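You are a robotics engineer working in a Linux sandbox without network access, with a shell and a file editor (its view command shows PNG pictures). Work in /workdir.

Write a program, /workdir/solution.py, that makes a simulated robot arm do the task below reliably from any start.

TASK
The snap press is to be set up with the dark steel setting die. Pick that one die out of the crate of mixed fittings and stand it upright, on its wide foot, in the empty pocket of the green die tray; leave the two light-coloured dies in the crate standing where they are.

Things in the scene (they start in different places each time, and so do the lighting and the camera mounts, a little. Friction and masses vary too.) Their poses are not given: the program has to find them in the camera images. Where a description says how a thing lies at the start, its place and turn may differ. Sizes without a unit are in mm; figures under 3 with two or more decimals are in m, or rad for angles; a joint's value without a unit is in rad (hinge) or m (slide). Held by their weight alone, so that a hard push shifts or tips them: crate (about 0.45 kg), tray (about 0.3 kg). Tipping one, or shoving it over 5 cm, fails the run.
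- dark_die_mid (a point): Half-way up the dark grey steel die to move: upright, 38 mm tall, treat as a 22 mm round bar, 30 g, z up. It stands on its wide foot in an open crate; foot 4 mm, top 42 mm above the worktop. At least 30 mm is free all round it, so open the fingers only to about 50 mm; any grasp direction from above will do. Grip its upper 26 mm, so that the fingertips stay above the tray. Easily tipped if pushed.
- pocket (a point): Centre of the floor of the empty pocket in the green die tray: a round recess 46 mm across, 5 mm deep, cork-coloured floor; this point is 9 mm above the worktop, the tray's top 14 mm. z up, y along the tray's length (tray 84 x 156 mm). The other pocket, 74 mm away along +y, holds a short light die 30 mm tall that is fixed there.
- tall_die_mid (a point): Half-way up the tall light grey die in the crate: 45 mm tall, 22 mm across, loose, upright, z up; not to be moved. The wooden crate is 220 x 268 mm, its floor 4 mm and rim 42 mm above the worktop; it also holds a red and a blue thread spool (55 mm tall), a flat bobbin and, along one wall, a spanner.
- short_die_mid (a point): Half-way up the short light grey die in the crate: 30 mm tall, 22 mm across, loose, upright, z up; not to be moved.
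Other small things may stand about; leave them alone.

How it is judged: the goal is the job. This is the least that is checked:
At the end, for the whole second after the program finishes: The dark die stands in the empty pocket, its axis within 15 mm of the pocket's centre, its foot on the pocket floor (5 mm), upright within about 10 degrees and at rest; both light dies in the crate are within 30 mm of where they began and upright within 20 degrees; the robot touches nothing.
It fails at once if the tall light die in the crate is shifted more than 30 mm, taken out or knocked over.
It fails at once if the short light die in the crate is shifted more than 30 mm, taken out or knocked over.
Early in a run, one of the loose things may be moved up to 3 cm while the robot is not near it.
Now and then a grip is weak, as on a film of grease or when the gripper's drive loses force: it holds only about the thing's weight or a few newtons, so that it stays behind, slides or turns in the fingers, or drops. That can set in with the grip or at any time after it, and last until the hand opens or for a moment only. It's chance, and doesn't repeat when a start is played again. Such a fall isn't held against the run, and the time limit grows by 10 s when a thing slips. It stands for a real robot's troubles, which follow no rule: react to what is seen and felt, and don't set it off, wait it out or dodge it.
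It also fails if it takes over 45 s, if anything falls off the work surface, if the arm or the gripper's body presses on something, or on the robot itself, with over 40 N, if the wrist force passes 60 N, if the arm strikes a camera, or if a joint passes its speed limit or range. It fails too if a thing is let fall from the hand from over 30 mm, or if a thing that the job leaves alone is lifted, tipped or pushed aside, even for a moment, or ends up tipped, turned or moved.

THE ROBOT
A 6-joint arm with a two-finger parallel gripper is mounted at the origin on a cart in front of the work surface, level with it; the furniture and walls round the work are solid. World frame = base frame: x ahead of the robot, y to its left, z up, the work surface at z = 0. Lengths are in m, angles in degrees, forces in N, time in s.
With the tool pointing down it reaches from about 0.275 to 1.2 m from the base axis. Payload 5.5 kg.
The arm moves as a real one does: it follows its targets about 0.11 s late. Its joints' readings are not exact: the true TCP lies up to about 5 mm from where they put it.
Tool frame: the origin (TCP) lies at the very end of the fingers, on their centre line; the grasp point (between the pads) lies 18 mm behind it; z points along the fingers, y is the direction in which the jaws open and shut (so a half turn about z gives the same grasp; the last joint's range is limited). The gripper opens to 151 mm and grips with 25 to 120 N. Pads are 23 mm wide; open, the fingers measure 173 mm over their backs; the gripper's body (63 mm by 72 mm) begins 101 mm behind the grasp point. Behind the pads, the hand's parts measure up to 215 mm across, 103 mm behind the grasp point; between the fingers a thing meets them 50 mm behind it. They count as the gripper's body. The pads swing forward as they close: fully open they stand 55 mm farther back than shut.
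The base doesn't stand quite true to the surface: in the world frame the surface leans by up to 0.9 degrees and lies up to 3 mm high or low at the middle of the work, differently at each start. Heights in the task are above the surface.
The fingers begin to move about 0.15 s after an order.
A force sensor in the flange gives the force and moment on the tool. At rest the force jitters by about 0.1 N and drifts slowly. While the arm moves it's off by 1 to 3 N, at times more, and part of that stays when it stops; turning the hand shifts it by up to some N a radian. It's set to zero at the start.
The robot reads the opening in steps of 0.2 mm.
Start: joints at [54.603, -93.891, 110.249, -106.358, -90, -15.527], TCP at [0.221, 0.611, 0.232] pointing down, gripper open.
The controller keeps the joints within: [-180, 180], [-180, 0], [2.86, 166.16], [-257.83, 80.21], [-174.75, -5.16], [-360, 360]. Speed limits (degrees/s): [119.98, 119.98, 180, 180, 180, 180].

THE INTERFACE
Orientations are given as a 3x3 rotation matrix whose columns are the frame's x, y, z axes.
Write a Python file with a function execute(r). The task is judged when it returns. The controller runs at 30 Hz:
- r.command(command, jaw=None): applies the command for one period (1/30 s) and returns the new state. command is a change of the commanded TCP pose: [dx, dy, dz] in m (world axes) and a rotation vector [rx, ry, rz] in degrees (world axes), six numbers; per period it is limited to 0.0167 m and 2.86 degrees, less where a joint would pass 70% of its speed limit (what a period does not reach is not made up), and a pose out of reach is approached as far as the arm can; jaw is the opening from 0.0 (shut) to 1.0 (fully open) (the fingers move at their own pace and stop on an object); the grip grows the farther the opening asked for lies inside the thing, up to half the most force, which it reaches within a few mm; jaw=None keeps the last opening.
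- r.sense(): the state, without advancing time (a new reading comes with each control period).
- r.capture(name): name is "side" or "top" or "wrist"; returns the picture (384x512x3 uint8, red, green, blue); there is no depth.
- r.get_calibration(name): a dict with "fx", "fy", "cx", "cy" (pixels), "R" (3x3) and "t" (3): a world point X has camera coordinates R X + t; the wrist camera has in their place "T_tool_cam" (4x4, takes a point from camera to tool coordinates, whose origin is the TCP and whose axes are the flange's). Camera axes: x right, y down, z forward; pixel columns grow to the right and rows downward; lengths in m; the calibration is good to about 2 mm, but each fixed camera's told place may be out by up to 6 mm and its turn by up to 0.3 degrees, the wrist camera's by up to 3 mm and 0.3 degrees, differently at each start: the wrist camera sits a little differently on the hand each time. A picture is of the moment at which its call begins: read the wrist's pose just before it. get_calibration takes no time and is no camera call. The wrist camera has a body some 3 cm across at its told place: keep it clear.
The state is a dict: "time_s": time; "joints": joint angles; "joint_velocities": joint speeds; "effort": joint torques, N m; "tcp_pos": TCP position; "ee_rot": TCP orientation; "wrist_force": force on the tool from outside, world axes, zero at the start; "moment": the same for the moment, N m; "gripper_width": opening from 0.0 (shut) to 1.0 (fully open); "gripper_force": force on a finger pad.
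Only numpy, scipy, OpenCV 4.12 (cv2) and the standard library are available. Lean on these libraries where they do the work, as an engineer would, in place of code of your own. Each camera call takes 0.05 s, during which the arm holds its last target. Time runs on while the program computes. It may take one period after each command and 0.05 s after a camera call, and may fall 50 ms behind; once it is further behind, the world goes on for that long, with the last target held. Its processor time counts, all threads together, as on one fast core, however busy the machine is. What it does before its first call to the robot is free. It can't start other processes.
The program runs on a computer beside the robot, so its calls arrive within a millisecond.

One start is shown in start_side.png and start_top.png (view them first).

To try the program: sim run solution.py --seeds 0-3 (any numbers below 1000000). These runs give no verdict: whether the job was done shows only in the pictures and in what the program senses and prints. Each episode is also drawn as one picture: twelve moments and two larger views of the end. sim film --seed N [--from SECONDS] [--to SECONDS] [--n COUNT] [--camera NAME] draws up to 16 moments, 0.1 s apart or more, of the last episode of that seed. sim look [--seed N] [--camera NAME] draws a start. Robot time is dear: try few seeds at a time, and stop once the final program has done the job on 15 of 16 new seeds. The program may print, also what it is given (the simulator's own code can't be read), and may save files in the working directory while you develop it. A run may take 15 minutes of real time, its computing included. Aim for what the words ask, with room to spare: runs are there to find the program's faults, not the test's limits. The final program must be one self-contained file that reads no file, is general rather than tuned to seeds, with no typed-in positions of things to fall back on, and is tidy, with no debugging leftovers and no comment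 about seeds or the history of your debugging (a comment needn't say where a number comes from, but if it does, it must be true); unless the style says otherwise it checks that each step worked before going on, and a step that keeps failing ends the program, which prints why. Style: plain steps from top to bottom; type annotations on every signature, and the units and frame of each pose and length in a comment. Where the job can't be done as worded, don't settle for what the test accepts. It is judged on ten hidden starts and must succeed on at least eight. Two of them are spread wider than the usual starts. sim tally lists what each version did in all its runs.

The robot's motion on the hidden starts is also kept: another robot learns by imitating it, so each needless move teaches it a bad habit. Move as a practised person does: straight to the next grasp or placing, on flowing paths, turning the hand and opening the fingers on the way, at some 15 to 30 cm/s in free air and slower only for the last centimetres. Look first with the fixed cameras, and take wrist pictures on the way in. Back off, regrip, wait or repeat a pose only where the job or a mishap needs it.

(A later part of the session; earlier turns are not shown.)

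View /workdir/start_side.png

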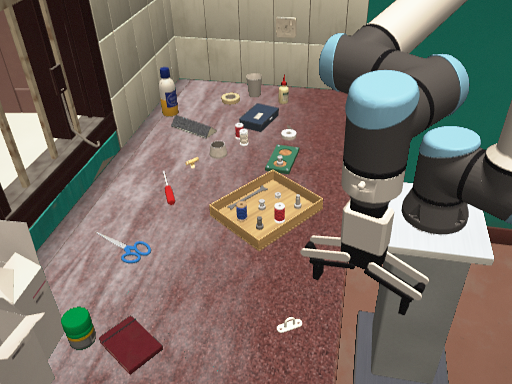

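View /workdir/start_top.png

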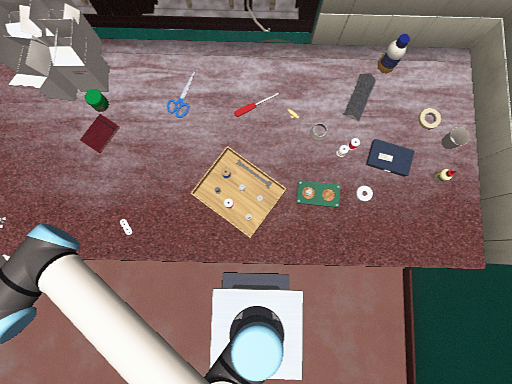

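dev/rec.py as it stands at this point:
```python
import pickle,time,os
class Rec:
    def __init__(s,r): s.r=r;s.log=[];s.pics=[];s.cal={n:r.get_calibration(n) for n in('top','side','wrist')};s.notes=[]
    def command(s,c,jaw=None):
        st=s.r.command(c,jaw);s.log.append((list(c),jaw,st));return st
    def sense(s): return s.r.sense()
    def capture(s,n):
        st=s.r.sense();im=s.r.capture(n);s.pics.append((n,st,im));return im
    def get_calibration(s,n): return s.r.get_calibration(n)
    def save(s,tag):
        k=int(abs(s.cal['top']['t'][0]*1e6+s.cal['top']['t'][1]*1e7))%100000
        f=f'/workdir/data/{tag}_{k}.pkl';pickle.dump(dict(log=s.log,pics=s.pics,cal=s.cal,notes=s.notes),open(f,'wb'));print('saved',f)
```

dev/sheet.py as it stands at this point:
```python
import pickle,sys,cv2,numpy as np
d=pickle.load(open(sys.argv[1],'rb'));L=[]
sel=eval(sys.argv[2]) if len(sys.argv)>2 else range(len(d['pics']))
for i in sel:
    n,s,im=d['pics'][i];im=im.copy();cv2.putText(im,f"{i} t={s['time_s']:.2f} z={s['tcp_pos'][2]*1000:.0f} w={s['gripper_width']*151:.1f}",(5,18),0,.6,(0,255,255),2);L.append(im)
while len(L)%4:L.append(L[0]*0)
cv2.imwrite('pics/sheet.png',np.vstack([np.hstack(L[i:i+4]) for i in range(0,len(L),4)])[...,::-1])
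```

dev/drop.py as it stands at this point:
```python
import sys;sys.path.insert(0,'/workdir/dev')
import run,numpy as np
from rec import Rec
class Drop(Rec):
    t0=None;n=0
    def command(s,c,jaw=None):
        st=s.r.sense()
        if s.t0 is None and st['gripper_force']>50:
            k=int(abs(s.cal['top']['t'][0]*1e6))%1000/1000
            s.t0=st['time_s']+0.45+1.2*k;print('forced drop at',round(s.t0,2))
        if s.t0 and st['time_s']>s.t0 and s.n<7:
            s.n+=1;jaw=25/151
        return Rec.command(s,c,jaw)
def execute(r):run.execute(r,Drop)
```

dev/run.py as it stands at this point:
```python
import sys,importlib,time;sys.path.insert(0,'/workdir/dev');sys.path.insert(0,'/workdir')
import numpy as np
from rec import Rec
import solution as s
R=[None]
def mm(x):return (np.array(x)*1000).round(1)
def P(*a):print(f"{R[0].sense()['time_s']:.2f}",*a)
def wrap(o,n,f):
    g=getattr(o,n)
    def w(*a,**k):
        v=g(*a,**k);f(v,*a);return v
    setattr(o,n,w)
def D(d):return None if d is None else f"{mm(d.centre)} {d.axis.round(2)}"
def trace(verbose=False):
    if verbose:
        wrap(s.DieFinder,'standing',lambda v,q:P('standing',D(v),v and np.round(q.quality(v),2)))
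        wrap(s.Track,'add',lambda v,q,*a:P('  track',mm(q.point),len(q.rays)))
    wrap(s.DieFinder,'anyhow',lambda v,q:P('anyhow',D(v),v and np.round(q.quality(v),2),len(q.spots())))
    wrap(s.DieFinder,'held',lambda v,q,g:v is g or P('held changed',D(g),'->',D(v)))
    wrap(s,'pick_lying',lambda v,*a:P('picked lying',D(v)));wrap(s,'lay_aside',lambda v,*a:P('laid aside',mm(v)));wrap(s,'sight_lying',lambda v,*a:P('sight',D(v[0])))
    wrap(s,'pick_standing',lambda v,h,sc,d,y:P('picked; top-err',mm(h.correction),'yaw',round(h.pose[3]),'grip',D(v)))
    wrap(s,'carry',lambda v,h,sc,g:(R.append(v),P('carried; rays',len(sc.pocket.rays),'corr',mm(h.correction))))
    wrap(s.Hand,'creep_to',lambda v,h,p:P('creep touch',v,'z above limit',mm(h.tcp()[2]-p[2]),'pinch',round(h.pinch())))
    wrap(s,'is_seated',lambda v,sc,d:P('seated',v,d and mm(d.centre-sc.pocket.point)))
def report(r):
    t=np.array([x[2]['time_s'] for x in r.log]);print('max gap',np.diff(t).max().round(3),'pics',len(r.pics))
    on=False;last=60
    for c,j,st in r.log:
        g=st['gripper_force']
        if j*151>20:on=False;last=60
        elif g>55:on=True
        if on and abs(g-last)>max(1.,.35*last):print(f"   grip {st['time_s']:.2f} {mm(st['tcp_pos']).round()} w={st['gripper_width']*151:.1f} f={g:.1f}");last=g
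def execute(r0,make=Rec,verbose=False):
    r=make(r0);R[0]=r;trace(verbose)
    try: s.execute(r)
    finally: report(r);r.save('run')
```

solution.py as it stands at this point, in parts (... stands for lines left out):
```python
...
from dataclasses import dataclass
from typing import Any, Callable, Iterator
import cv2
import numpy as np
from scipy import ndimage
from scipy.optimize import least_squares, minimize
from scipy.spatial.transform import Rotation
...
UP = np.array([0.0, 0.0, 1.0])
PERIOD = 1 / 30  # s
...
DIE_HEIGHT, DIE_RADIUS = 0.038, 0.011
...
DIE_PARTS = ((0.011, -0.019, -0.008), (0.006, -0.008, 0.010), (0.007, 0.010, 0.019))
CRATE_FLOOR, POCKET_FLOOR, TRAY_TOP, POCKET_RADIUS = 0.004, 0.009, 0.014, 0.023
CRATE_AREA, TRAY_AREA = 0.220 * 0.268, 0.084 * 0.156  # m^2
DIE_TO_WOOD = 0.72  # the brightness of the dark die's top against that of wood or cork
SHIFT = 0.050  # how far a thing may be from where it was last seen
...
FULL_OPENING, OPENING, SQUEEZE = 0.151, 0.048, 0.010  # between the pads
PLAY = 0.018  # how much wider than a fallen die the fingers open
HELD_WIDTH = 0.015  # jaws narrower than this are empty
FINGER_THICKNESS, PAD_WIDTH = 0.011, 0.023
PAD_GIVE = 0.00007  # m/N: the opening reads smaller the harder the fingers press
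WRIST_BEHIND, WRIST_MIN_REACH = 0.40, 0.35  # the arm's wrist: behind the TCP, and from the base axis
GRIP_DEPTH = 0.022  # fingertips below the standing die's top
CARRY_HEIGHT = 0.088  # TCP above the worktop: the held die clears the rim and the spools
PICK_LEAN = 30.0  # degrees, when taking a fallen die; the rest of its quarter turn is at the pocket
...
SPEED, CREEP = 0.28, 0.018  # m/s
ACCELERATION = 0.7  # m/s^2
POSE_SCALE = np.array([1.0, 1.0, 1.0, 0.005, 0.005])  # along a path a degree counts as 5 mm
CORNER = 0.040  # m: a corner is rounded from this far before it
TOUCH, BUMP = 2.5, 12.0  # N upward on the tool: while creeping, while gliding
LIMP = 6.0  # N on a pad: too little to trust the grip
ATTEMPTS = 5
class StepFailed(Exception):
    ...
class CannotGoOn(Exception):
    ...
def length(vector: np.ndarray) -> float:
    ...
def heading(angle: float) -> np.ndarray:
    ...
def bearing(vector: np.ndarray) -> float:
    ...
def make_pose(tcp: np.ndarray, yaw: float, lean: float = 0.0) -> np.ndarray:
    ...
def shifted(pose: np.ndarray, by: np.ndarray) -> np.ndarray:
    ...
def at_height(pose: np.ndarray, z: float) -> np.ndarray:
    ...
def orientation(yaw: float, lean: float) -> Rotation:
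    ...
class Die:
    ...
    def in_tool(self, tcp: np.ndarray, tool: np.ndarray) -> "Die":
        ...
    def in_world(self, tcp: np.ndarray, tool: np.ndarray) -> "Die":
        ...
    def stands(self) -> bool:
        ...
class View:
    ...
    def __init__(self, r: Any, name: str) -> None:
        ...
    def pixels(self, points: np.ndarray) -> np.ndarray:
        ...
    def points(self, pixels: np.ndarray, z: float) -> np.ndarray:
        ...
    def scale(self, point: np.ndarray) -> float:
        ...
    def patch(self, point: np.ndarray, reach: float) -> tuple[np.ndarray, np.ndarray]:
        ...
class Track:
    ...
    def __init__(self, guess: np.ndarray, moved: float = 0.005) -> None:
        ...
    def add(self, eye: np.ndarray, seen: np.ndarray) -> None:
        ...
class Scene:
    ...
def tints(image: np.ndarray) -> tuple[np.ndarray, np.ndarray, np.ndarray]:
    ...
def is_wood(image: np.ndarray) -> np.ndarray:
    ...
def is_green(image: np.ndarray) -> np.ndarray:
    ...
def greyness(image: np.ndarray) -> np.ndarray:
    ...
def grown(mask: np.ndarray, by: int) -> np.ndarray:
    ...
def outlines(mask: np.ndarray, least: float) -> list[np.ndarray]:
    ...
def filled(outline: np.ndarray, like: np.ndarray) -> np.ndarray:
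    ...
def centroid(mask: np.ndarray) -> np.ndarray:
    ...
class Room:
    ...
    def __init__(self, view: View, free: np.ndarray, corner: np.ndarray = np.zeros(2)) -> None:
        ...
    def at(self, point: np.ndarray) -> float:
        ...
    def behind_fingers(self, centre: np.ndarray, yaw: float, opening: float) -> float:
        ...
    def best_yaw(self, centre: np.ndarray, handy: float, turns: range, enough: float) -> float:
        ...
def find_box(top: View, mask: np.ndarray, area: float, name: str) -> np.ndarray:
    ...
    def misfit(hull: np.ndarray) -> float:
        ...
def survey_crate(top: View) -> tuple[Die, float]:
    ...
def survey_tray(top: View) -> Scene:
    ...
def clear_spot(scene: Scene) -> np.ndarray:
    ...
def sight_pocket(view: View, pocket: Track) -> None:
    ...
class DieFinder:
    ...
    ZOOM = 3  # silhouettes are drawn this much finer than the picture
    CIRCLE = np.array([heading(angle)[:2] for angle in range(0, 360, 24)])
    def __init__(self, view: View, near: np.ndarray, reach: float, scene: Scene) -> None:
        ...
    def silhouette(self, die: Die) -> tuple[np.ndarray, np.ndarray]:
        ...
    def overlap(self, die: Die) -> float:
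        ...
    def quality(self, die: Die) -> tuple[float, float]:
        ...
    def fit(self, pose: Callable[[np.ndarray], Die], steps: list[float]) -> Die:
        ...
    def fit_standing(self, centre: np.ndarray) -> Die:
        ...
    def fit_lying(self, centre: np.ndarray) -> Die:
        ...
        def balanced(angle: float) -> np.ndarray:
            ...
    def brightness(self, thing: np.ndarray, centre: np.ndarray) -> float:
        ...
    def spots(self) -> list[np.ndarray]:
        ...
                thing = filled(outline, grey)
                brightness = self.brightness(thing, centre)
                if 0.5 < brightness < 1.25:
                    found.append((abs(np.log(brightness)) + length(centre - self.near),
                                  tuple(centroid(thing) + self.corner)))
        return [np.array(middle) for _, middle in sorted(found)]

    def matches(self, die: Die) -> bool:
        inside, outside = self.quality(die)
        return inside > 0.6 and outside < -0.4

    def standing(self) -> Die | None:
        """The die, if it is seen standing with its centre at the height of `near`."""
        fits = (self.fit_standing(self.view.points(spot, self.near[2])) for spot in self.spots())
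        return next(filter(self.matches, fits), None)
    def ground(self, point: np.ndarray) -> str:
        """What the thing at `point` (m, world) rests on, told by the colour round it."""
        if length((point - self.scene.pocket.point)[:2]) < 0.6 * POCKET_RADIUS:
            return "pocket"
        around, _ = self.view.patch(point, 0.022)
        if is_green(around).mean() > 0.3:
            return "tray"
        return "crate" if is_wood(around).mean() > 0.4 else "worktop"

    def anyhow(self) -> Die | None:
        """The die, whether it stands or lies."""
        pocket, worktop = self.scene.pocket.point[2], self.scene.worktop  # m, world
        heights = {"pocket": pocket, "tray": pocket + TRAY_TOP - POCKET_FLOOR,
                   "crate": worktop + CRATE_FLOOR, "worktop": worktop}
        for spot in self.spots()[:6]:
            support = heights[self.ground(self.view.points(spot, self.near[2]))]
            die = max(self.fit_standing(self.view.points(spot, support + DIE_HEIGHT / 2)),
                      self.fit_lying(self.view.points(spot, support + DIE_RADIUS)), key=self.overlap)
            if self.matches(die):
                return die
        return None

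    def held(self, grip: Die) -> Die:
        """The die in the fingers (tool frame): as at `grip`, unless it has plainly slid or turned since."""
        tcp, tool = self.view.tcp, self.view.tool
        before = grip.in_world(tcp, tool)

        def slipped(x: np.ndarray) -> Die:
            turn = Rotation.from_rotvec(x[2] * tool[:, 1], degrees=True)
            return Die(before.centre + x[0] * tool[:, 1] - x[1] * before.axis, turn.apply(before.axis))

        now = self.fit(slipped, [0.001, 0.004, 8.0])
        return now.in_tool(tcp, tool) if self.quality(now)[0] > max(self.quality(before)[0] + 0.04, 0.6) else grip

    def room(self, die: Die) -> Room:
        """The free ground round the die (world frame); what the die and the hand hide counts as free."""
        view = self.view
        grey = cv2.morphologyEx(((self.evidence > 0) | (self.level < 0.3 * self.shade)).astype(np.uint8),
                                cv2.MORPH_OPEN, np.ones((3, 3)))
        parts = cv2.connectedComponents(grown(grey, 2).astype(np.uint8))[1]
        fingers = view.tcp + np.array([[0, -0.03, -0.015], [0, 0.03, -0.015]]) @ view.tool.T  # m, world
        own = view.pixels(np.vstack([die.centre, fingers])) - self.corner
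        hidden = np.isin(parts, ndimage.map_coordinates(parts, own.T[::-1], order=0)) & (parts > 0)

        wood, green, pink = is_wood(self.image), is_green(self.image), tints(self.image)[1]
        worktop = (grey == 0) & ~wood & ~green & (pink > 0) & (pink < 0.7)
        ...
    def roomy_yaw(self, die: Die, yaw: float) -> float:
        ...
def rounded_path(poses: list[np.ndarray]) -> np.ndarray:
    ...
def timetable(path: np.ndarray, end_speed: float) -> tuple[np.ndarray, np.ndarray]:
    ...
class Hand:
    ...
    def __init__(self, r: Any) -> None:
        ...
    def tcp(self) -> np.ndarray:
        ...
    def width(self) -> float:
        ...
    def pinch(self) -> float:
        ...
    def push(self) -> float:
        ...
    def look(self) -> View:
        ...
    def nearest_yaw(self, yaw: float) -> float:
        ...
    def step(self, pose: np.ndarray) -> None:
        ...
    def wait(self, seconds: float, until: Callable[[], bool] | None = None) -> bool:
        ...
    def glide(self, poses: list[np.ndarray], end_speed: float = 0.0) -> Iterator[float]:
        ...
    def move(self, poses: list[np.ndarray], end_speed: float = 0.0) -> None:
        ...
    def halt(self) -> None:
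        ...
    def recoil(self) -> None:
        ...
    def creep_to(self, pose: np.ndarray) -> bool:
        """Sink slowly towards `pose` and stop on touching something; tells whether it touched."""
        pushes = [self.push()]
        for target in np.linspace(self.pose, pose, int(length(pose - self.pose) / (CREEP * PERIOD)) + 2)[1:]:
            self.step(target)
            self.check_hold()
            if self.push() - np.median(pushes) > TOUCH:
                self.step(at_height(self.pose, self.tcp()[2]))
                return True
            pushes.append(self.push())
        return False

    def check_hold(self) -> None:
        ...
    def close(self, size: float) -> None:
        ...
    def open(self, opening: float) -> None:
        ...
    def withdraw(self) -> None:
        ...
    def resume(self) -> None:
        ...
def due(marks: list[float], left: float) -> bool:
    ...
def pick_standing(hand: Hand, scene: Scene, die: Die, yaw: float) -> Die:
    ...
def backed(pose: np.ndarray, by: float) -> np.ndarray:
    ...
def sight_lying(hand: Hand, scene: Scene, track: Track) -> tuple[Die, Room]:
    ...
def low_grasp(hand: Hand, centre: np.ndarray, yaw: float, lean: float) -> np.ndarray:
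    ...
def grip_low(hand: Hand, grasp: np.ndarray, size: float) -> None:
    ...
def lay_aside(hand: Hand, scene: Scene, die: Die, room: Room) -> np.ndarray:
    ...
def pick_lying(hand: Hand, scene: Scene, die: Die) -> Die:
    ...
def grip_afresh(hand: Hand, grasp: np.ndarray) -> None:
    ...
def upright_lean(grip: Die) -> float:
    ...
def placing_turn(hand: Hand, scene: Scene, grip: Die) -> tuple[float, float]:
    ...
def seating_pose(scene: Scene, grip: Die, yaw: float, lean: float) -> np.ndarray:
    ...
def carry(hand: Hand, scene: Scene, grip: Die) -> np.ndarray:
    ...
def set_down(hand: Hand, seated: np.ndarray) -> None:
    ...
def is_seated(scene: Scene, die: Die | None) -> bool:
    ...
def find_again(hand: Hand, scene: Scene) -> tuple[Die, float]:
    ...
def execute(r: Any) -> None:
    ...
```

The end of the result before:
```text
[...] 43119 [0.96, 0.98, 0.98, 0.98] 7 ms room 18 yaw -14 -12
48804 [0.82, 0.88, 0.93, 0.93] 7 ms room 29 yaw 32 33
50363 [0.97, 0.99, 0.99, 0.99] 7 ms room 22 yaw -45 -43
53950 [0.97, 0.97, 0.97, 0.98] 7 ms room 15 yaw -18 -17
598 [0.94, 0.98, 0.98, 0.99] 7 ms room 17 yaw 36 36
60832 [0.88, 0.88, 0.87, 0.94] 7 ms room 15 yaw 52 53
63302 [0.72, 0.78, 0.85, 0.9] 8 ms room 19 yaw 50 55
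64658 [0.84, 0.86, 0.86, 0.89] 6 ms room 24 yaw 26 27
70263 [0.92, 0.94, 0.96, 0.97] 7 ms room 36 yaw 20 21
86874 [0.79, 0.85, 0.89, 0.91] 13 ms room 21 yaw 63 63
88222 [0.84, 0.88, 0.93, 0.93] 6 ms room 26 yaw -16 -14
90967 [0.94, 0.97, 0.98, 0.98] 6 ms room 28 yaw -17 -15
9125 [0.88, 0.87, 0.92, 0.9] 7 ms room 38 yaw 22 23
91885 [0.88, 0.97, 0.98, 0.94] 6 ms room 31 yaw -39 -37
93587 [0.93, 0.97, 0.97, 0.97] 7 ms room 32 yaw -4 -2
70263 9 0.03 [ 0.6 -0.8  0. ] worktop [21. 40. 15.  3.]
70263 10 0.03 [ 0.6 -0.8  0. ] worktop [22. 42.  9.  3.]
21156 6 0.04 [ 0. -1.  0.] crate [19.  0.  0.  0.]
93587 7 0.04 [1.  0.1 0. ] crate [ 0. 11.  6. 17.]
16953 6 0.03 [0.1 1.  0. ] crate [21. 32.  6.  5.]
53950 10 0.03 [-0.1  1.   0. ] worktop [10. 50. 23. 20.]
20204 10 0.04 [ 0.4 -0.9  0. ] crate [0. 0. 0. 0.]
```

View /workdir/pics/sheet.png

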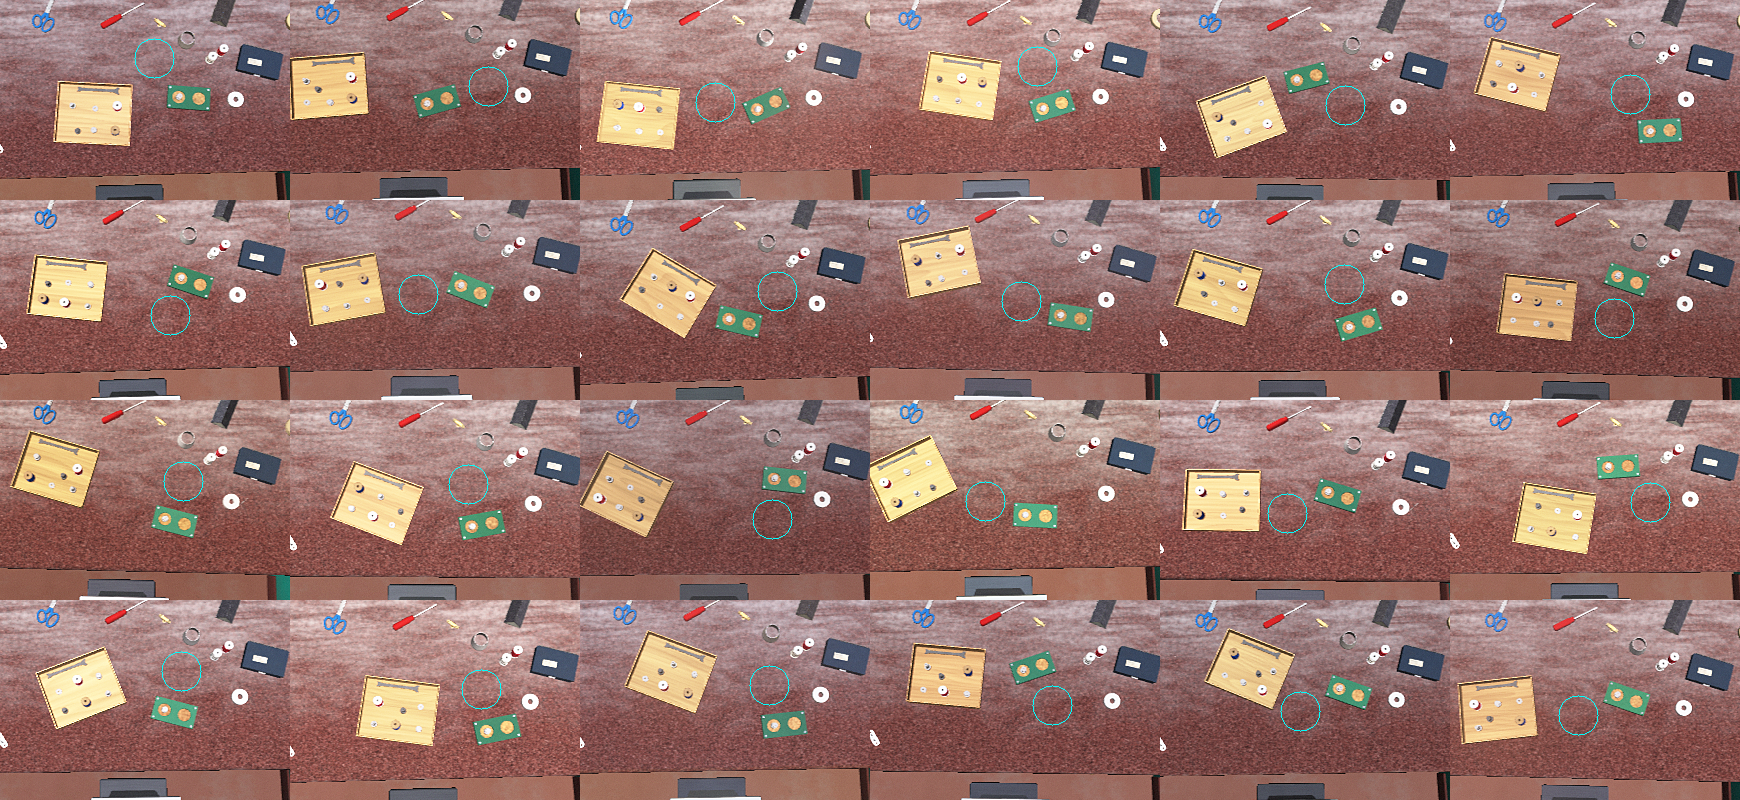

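```bash
cd /workdir; python3 - <<'E'
t=open('solution.py').read()
i=t.index("        if length((point - self.scene.pocket.point)[:2]) < 0.6");j=t.index("    def anyhow")
t=t[:i]+'''        around, wider = self.view.patch(point, 0.022)[0], self.view.patch(point, 0.036)[0]
        if is_wood(around).mean() > 0.4:
            return "pocket" if is_green(wider).mean() > 0.15 else "crate"
        return "tray" if is_green(around).mean() > 0.3 else "worktop"

'''+t[j:]
open('solution.py','w').write(t)
E
cat > dev/limp.py <<'E'
import sys;sys.path.insert(0,'/workdir/dev')
import run,numpy as np
from rec import Rec
class Limp(Rec):
    t0=None;over=False
    def command(s,c,jaw=None):
        st=s.r.sense()
        if s.t0 is None and st['gripper_force']>40:s.t0=st['time_s']+(0 if s.cal['top']['t'][0]*1e6%2<1 else 1.0);print('forced limp',s.t0)
        if s.t0 and st['time_s']>=s.t0 and not s.over:
            if jaw*151>20:s.over=True
            else:jaw=22.0/151
        return Rec.command(s,c,jaw)
def execute(r):run.execute(r,Limp)
E
sim run dev/drop.py --seeds 18-21 | grep -v "drawn\|seated False\|printed"; sim run dev/limp.py --seeds 24-26 | grep -v "drawn\|seated False\|printed"
```

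```text
seed 18: ran (18.05 s)
  peaks (forces smoothed over 0.04 s; joint_speed as a share of its limit): {'wrist_N': 15.41, 'joint_speed': 0.41}
    3.58 picked; top-err [ 2.3 -9.   7.7] yaw 20 grip [ 0. -0. -3.] [ 0.  0. -1.]
    forced drop at 5.22
    Looking again: the die slipped out of the fingers.
    6.03 anyhow [ 658.  -205.4   18.7] [ 0.67 -0.74  0.  ] [ 0.94 -0.84] 1
    6.18 anyhow [ 652.3 -211.1   18.7] [ 0.67 -0.74  0.  ] [ 0.94 -0.94] 1
    6.33 anyhow [ 646.9 -215.7   18.7] [ 0.66 -0.75  0.  ] [ 0.93 -0.94] 1
    6.48 anyhow [ 642.4 -219.9   18.7] [ 0.67 -0.74  0.  ] [ 0.91 -0.85] 1
    6.63 anyhow None None 0
    7.68 anyhow [ 632.1 -230.1   18.7] [ 0.68 -0.74  0.  ] [ 0.94 -0.96] 1
    7.83 anyhow [ 632.3 -230.2   18.7] [ 0.67 -0.74  0.  ] [ 0.94 -0.97] 1
    7.88 sight [ 632.2 -230.4   18.7] [ 0.68 -0.74  0.  ]
    9.97 sight [ 633.7 -229.9   18. ] [ 0.68 -0.73  0.  ]
    11.23 creep touch False z above limit 1.5 pinch 0
    11.53 picked lying [-4.4  0.  -3.5] [ 0.87  0.   -0.5 ]
    13.68 held changed [-4.4  0.  -3.5] [ 0.87  0.   -0.5 ] -> [-4.2  0.5 -3.6] [ 0.83  0.   -0.56]
    14.42 held changed [-4.2  0.5 -3.6] [ 0.83  0.   -0.56] -> [-0.4  1.2 -6.2] [ 0.82  0.   -0.58]
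    15.13 carried; rays 10 corr [ 0.4 -1.2 -4.8]
    15.53 creep touch True z above limit 6.1 pinch 65
    16.75 seated True [ 0.5 -0.6 19. ]
    16.75 seated True [ 0.5 -0.6 19. ]
    The dark die stands in the pocket.
    max gap 0.133 pics 23
    saved /workdir/data/run_70263.pkl
seed 19: ran (13.67 s)
  peaks (forces smoothed over 0.04 s; joint_speed as a share of its limit): {'wrist_N': 11.69, 'joint_speed': 0.24}
    3.32 picked; top-err [ 3.3 -8.4  6.9] yaw 35 grip [ 0. -0. -3.] [ 0.  0. -1.]
    forced drop at 4.18
    Looking again: the die slipped out of the fingers.
    4.97 anyhow [573.1 132.1  21.9] [-0.17 -0.99  0.  ] [ 0.87 -0.94] 2
    5.12 anyhow [687.5 169.   21.9] [0.33 0.94 0.  ] [ 0.78 -0.56] 1
    5.27 anyhow [687.2 168.5  21.9] [0.32 0.95 0.  ] [ 0.78 -0.57] 1
    5.32 sight [687.4 168.9  21.9] [0.33 0.94 0.  ]
    Looking again: the fallen die is not lying where it was expected.
    8.45 anyhow None None 1
    9.47 anyhow None None 2
    10.75 anyhow None None 1
    12.37 anyhow None None 1
    Stopped: the die is nowhere to be seen.
    max gap 0.133 pics 14
    saved /workdir/data/run_21156.pkl
seed 20: ran (11.98 s)
  peaks (forces smoothed over 0.04 s; joint_speed as a share of its limit): {'wrist_N': 19.72, 'joint_speed': 0.3}
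    3.52 picked; top-err [6.9 3.5 2.5] yaw 25 grip [-0. -0. -3.] [ 0.  0. -1.]
    forced drop at 4.01
    Looking again: the die slipped out of the fingers.
    4.80 anyhow [484.7 174.7  25.5] [0. 0. 1.] [ 0.84 -0.65] 1
    4.95 anyhow [484.7 174.8  25.5] [0. 0. 1.] [ 0.85 -0.64] 1
    6.57 picked; top-err [ 0.7 -1.7  3.9] yaw 22 grip [ 0.  0. -3.] [ 0.  0. -1.]
    7.85 held changed [ 0.  0. -3.] [ 0.  0. -1.] -> [ 0.  -1.2 -2.3] [ 0.06  0.   -1.  ]
    9.30 carried; rays 4 corr [ -0.4 -20.5   1.6]
    9.60 creep touch True z above limit 8.2 pinch 64
    10.68 seated True [-2.7 -0.1 19. ]
    10.68 seated True [-2.7 -0.1 19. ]
    The dark die stands in the pocket.
    max gap 0.083 pics 15
    saved /workdir/data/run_16953.pkl
seed 21: ran (23.65 s)
  peaks (forces smoothed over 0.04 s; joint_speed as a share of its limit): {'wrist_N': 20.48, 'joint_speed': 0.37}
    3.42 picked; top-err [-0.1 -9.   3. ] yaw -4 grip [-0.  0. -3.] [ 0.  0. -1.]
    forced drop at 4.09
    Looking again: the die slipped out of the fingers.
    4.90 anyhow [507.  173.2  18. ] [0.99 0.11 0.  ] [ 0.88 -0.92] 1
    5.05 anyhow [507.  173.2  18. ] [0.99 0.1  0.  ] [ 0.86 -0.92] 1
    5.10 sight [506.7 173.3  18. ] [0.99 0.11 0.  ]
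    7.80 creep touch False z above limit 1.7 pinch 0
    10.67 creep touch True z above limit 10.0 pinch 64
    11.70 laid aside [474.7   6.1  14. ]
    11.75 sight [ 4.756e+02 -4.000e-01  1.400e+01] [0.99 0.13 0.  ]
    14.10 sight [475.7   0.6  11.9] [0.99 0.13 0.  ]
    15.37 creep touch False z above limit 1.5 pinch 0
    15.67 picked lying [-4.4  0.  -3.5] [ 0.87  0.   -0.5 ]
    19.02 held changed [-4.4  0.  -3.5] [ 0.87  0.   -0.5 ] -> [-5.3 -0.3 -3. ] [ 0.87  0.   -0.5 ]
    20.47 carried; rays 1 corr [ 10.2 -35.4   1. ]
    21.10 creep touch False z above limit 1.8 pinch 6
    22.35 seated True [ 0.7  0.2 19. ]
    22.35 seated True [ 0.7  0.2 19. ]
    The dark die stands in the pocket.
    max gap 0.133 pics 15
       grip 4.08 [458. 289.  90.] w=20.1 f=31.1
       grip 4.12 [459. 281.  90.] w=21.0 f=17.3
       grip 15.93 [477.   1.  17.] w=21.2 f=15.6
       grip 15.97 [477.   1.  21.] w=21.9 f=6.5
    saved /workdir/data/run_93587.pkl
4 run
seed 24: ran (13.9 s)
  peaks (forces smoothed over 0.04 s; joint_speed as a share of its limit): {'wrist_N': 13.31, 'joint_speed': 0.3}
    4.12 picked; top-err [10.8 -8.3  0.9] yaw -13 grip [-0.  0. -3.] [ 0.  0. -1.]
    forced limp 5.1167
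    5.20 held changed [-0.  0. -3.] [ 0.  0. -1.] -> [-0.  -3.   3.4] [-0.26  0.   -0.97]
    5.82 held changed [-0.  -3.   3.4] [-0.26  0.   -0.97] -> [-1.3 -3.3 -1.5] [-0.03  0.   -1.  ]
    6.23 held changed [-1.3 -3.3 -1.5] [-0.03  0.   -1.  ] -> [-1.3 -2.8 -0.7] [-0.01  0.   -1.  ]
    7.45 carried; rays 6 corr [-1.5 -0.3 -1. ]
    11.52 creep touch True z above limit 0.8 pinch 6
    12.60 seated True [ 1.5 -0.8 19. ]
    12.60 seated True [ 1.5 -0.8 19. ]
    The dark die stands in the pocket.
    max gap 0.083 pics 12
    saved /workdir/data/run_29200.pkl
seed 25: ran (11.83 s)
  peaks (forces smoothed over 0.04 s; joint_speed as a share of its limit): {'wrist_N': 21.71, 'joint_speed': 0.26}
    4.28 picked; top-err [11.  -0.7  2.3] yaw 3 grip [ 0. -0. -3.] [ 0.  0. -1.]
    forced limp 4.2833
    The grip went limp: gripping afresh.
    5.68 creep touch False z above limit 1.8 pinch 4
    7.37 held changed [ 0. -0. -3.] [ 0.  0. -1.] -> [ 0.  -2.6 -3. ] [ 0.03  0.   -1.  ]
    8.82 carried; rays 4 corr [ 19.6 -14.9   1.8]
    9.45 creep touch False z above limit 1.8 pinch 6
    10.53 seated True [-0.1 -0.5 19. ]
    10.53 seated True [-0.1 -0.5 19. ]
    The dark die stands in the pocket.
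    max gap 0.083 pics 10
       grip 6.55 [586.  27.  32.] w=21.0 f=19.1
       grip 6.58 [586.  27.  37.] w=21.9 f=7.0
    saved /workdir/data/run_14209.pkl
seed 26: ran (10.58 s)
  peaks (forces smoothed over 0.04 s; joint_speed as a share of its limit): {'wrist_N': 14.81, 'joint_speed': 0.32}
    3.92 picked; top-err [ 9.3 -8.9  3.9] yaw 9 grip [ 0. -0. -3.] [ 0.  0. -1.]
    forced limp 4.9167000000000005
    4.97 held changed [ 0. -0. -3.] [ 0.  0. -1.] -> [ 0.  -0.6 -2.1] [ 0.03  0.   -1.  ]
    6.50 carried; rays 5 corr [ 0.6  0.3 -1.2]
    8.20 creep touch True z above limit 6.3 pinch 5
    9.28 seated True [-1.9 -0.3 19. ]
    9.28 seated True [-1.9 -0.3 19. ]
    The dark die stands in the pocket.
    max gap 0.083 pics 11
    saved /workdir/data/run_44868.pkl
3 run
```

```bash
cd /workdir; python3 dev/sheet.py data/run_21156.pkl "range(5,13)"; cp pics/sheet.png pics/a.png;python3 dev/sheet.py data/run_29200.pkl "range(5,9)"; python3 -c "
import cv2,numpy as np;cv2.imwrite('pics/sheet.png',np.vstack([cv2.imread('pics/%s.png'%n) for n in('a','sheet')]))"
```

View /workdir/pics/sheet.png

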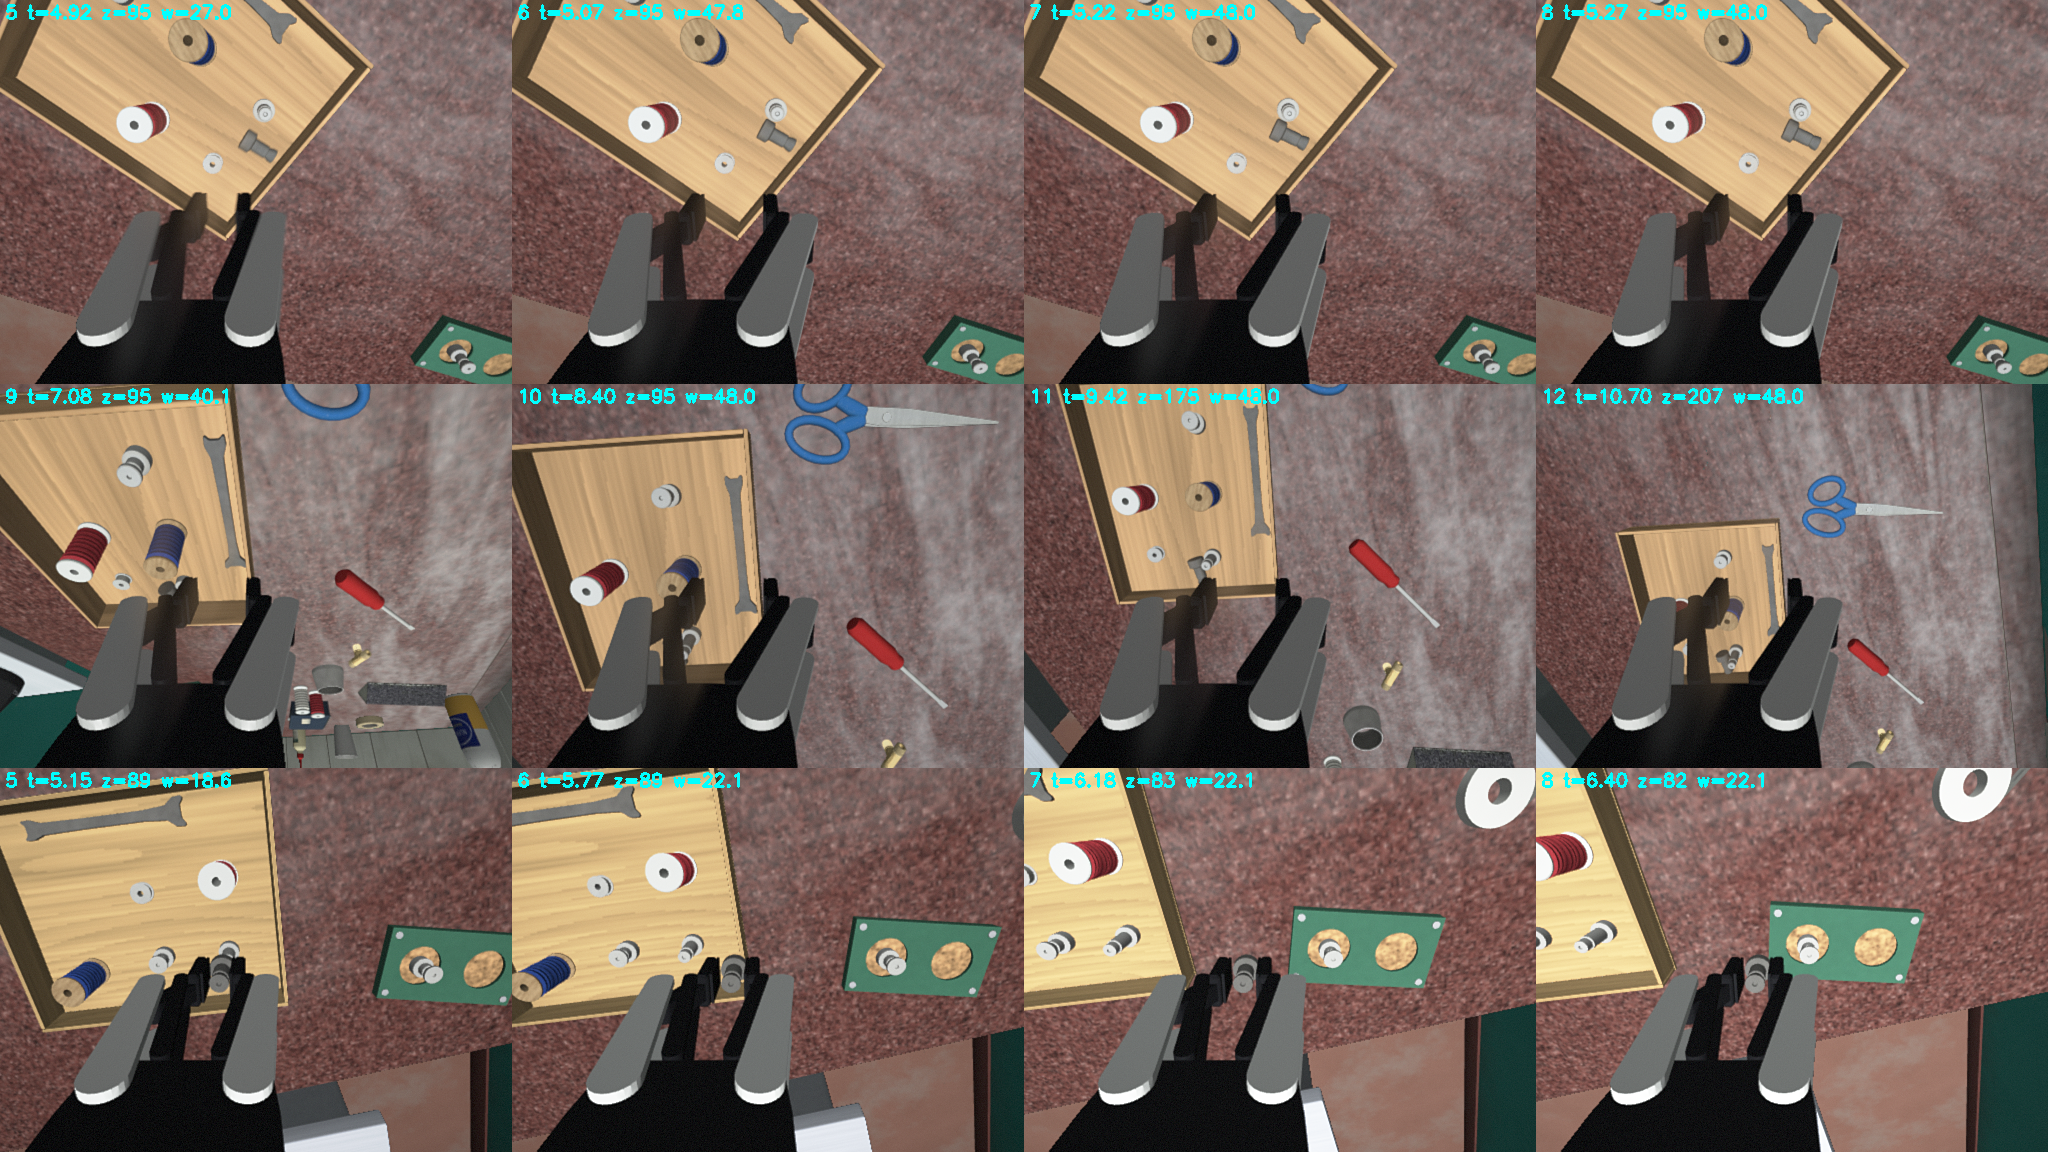

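```bash
cd /workdir; python3 - <<'E'
t=open('solution.py').read()
def rep(a,b):
    global t
    assert t.count(a)==1,(t.count(a),a)
    t=t.replace(a,b)
def sub(a,b,new):
    global t
    i=t.index(a);j=t.index(b,i) if b else len(t);t=t[:i]+new+t[j:]
sub("    def held(","    def room(",'''    def held(self, grip: Die) -> Die:
        """The die in the fingers (tool frame): `grip` centred between them, unless it has plainly slid or turned."""
        tcp, tool = self.view.tcp, self.view.tool
        before = grip.in_world(tcp, tool)
        own_shade = np.percentile(self.view.patch(before.centre, 0.007)[0][..., 1], 90)
        self.evidence[self.level > 1.3 * own_shade] = -1  # a light thing behind it

        def slipped(x: np.ndarray) -> Die:
            turn = Rotation.from_rotvec(x[2] * tool[:, 1], degrees=True)
            return Die(centred.centre + x[0] * tool[:, 1] - x[1] * centred.axis, turn.apply(centred.axis))

        centred = self.fit(lambda x: Die(before.centre + x[0] * tool[:, 1], before.axis), [0.001])
        if self.quality(centred)[0] < self.quality(before)[0] + 0.02:
            centred = before
        moved = self.fit(slipped, [0.001, 0.004, 8.0])
        plainly = self.quality(moved)[0] > max(self.quality(centred)[0] + 0.07, 0.6)
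        return (moved if plainly else centred).in_tool(tcp, tool)

''')
rep('''        return inside > 0.6 and outside < -0.4
''','''        pixel, margin = self.view.pixels(die.centre), 0.025 / self.view.scale(die.centre)
        whole = np.all(pixel > margin) and np.all(pixel < np.array(self.view.image.shape[1::-1]) - margin)
        return bool(whole and inside > 0.6 and outside < -0.4)
''')
rep('''    def matches(self, die: Die) -> bool:
''','''    def matches(self, die: Die) -> bool:
        """Whether the silhouette is grey within and not round about, and clear of the picture's edge."""
''')
rep("int(length(pose - self.pose) / (CREEP","int(length((pose - self.pose) * POSE_SCALE) / (CREEP")
open('solution.py','w').write(t)
r=open('dev/run.py').read()
r=r.replace("v is g or P('held","(abs(v.centre-g.centre)[[0,2]].max()<1e-5) or P('held")
open('dev/run.py','w').write(r)
E
cat > dev/m6.py <<'E'
exec(open('dev/m2.py').read().split('L=[]')[0])
for f in sorted(glob.glob('data/run*')):
    d=pickle.load(open(f,'rb'))
    if len(d['pics'])>12:continue
    top=s.View(F(d,0),'top');die,yaw=s.survey_crate(top);sc=s.survey_tray(top)
    sc.shade=s.DieFinder(s.View(F(d,4),'wrist'),die.centre,.05,sc).shade;o=[]
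    g=s.Die(np.array([0,0,-.003]),np.array([0,0,-1.]))
    for i in range(5,len(d['pics'])-1):
        if not 15<d['pics'][i][1]['gripper_width']*151<23:continue
        v=s.View(F(d,i),'wrist');g=s.DieFinder(v,v.tcp,.02,sc).held(g);o.append(f"{(g.centre[1:]*1000).round(1)}{s.upright_lean(g):.0f}")
    # a wrong prior stands for a slide or turn
    for z,a in((-.008,0),(-.015,0),(-.003,20),(-.003,-20)):
        w=s.DieFinder(v,v.tcp,.02,sc).held(s.Die(np.array([0,g.centre[1],z]),np.array([np.sin(np.radians(a)),0,-np.cos(np.radians(a))])));o.append(f"| {w.centre[2]*1000:.0f} {s.upright_lean(w):.0f}")
    print(f[9:-4],*o)
E
python3 dev/m6.py
```

```text
14209 [-2.5 -3. ]-0 [-2.5 -3. ]-0 [-2.5 -3. ]-0 [-2.5 -3. ]-0 | -4 -1 | -3 -2 | -3 -20 | -3 -1
20182 [-2.6 -3. ]0 [-2.6 -3. ]-0 [-2.6 -3. ]-0 [-2.6 -3. ]-0 | -2 -2 | -2 -2 | -3 -20 | -2 -2
29200 [-3.1 -3. ]-0 [-3.1 -3. ]0 [-3.1 -3. ]-0 [-2.4 -3. ]-0 [-2.4 -3. ]-0 [-2.4 -3. ]-0 | -4 0 | -4 -0 | -3 -20 | -3 0
30677 [-0. -3.]-0 [ 0. -3.]-0 [ 0. -3.]-0 [-0. -3.]-0 | -2 -2 | -2 -1 | -3 -20 | -3 -1
3097 [ 1.4 -3. ]-0 [ 1.4 -3. ]-0 [ 1.4 -3. ]-0 [ 1.4 -3. ]-0 | -2 -2 | -3 -1 | -3 -20 | -3 -1
38770 [ 0. -3.]-0 [ 0. -3.]-0 [-0. -3.]-0 [-0. -3.]-0 | -3 -1 | -2 -1 | -3 -20 | -3 -1
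44868 [ 0. -3.]-0 [-0.4 -2.5]-2 [-0.4 -2.5]-2 [-0.4 -2.5]-2 [-0.4 -2.5]-2 | -3 -3 | -3 -2 | -3 -20 | -3 -3
48804 [-0.5 -0.6]-2 [-0.5 -0.6]-2 [-0.5 -0.6]-2 [-0.5 -0.6]-2 | -1 -2 | -31 7 | -3 -20 | -21 35
50363 [-1.1 -3. ]0 [-1.1 -3. ]-0 [-1.1 -3. ]-0 [-1.1 -3. ]-0 | -4 -0 | -4 -0 | -3 -20 | -4 -0
598 [-0. -3.]-0 [-0. -3.]-0 [ 0. -3.]-0 [-0. -3.]-0 [-0. -3.]-0 | -3 0 | -3 0 | -3 -20 | -3 -0
60832 [-3.2  0.2]-1 [-3.2  0.2]-1 [-3.2  0.2]-1 [-3.2  0.2]-1 | -1 -0 | -1 -0 | -3 -20 | -2 -0
63302 [-2.6 -3. ]0 [-2.6 -3. ]0 [-2.6 -3. ]0 [-2.6 -3. ]0 [-2.6 -3. ]0 | -2 -2 | -2 -2 | -3 -20 | -3 -2
64658 [ 1.4 -3. ]-0 [ 1.4 -3. ]-0 [ 1.4 -3. ]-0 [ 1.4 -3. ]-0 | -2 -2 | -2 -2 | -3 -20 | -3 -2
86874 [-0. -3.]0 [-0. -3.]0 [-0. -3.]-0 [-0. -3.]-0 | -1 -0 | -1 -0 | -3 -20 | -2 -0
88222 [ 0. -3.]0 [ 0. -3.]-0 [ 0. -3.]-0 [ 0. -3.]-0 | -3 -0 | -15 -0 | -3 -20 | -3 0
9125 [ 1.4 -3. ]-0 [ 1.3 -2.7]-3 [ 1.3 -2.7]-3 [ 1.3 -2.7]-3 | -4 -1 | -15 0 | -3 -20 | -13 14
91885 [ 0. -3.]0 [ 0. -3.]0 [ 0. -3.]-0 [ 0. -3.]-0 | -3 -2 | -3 -2 | -3 -20 | -3 -2
```

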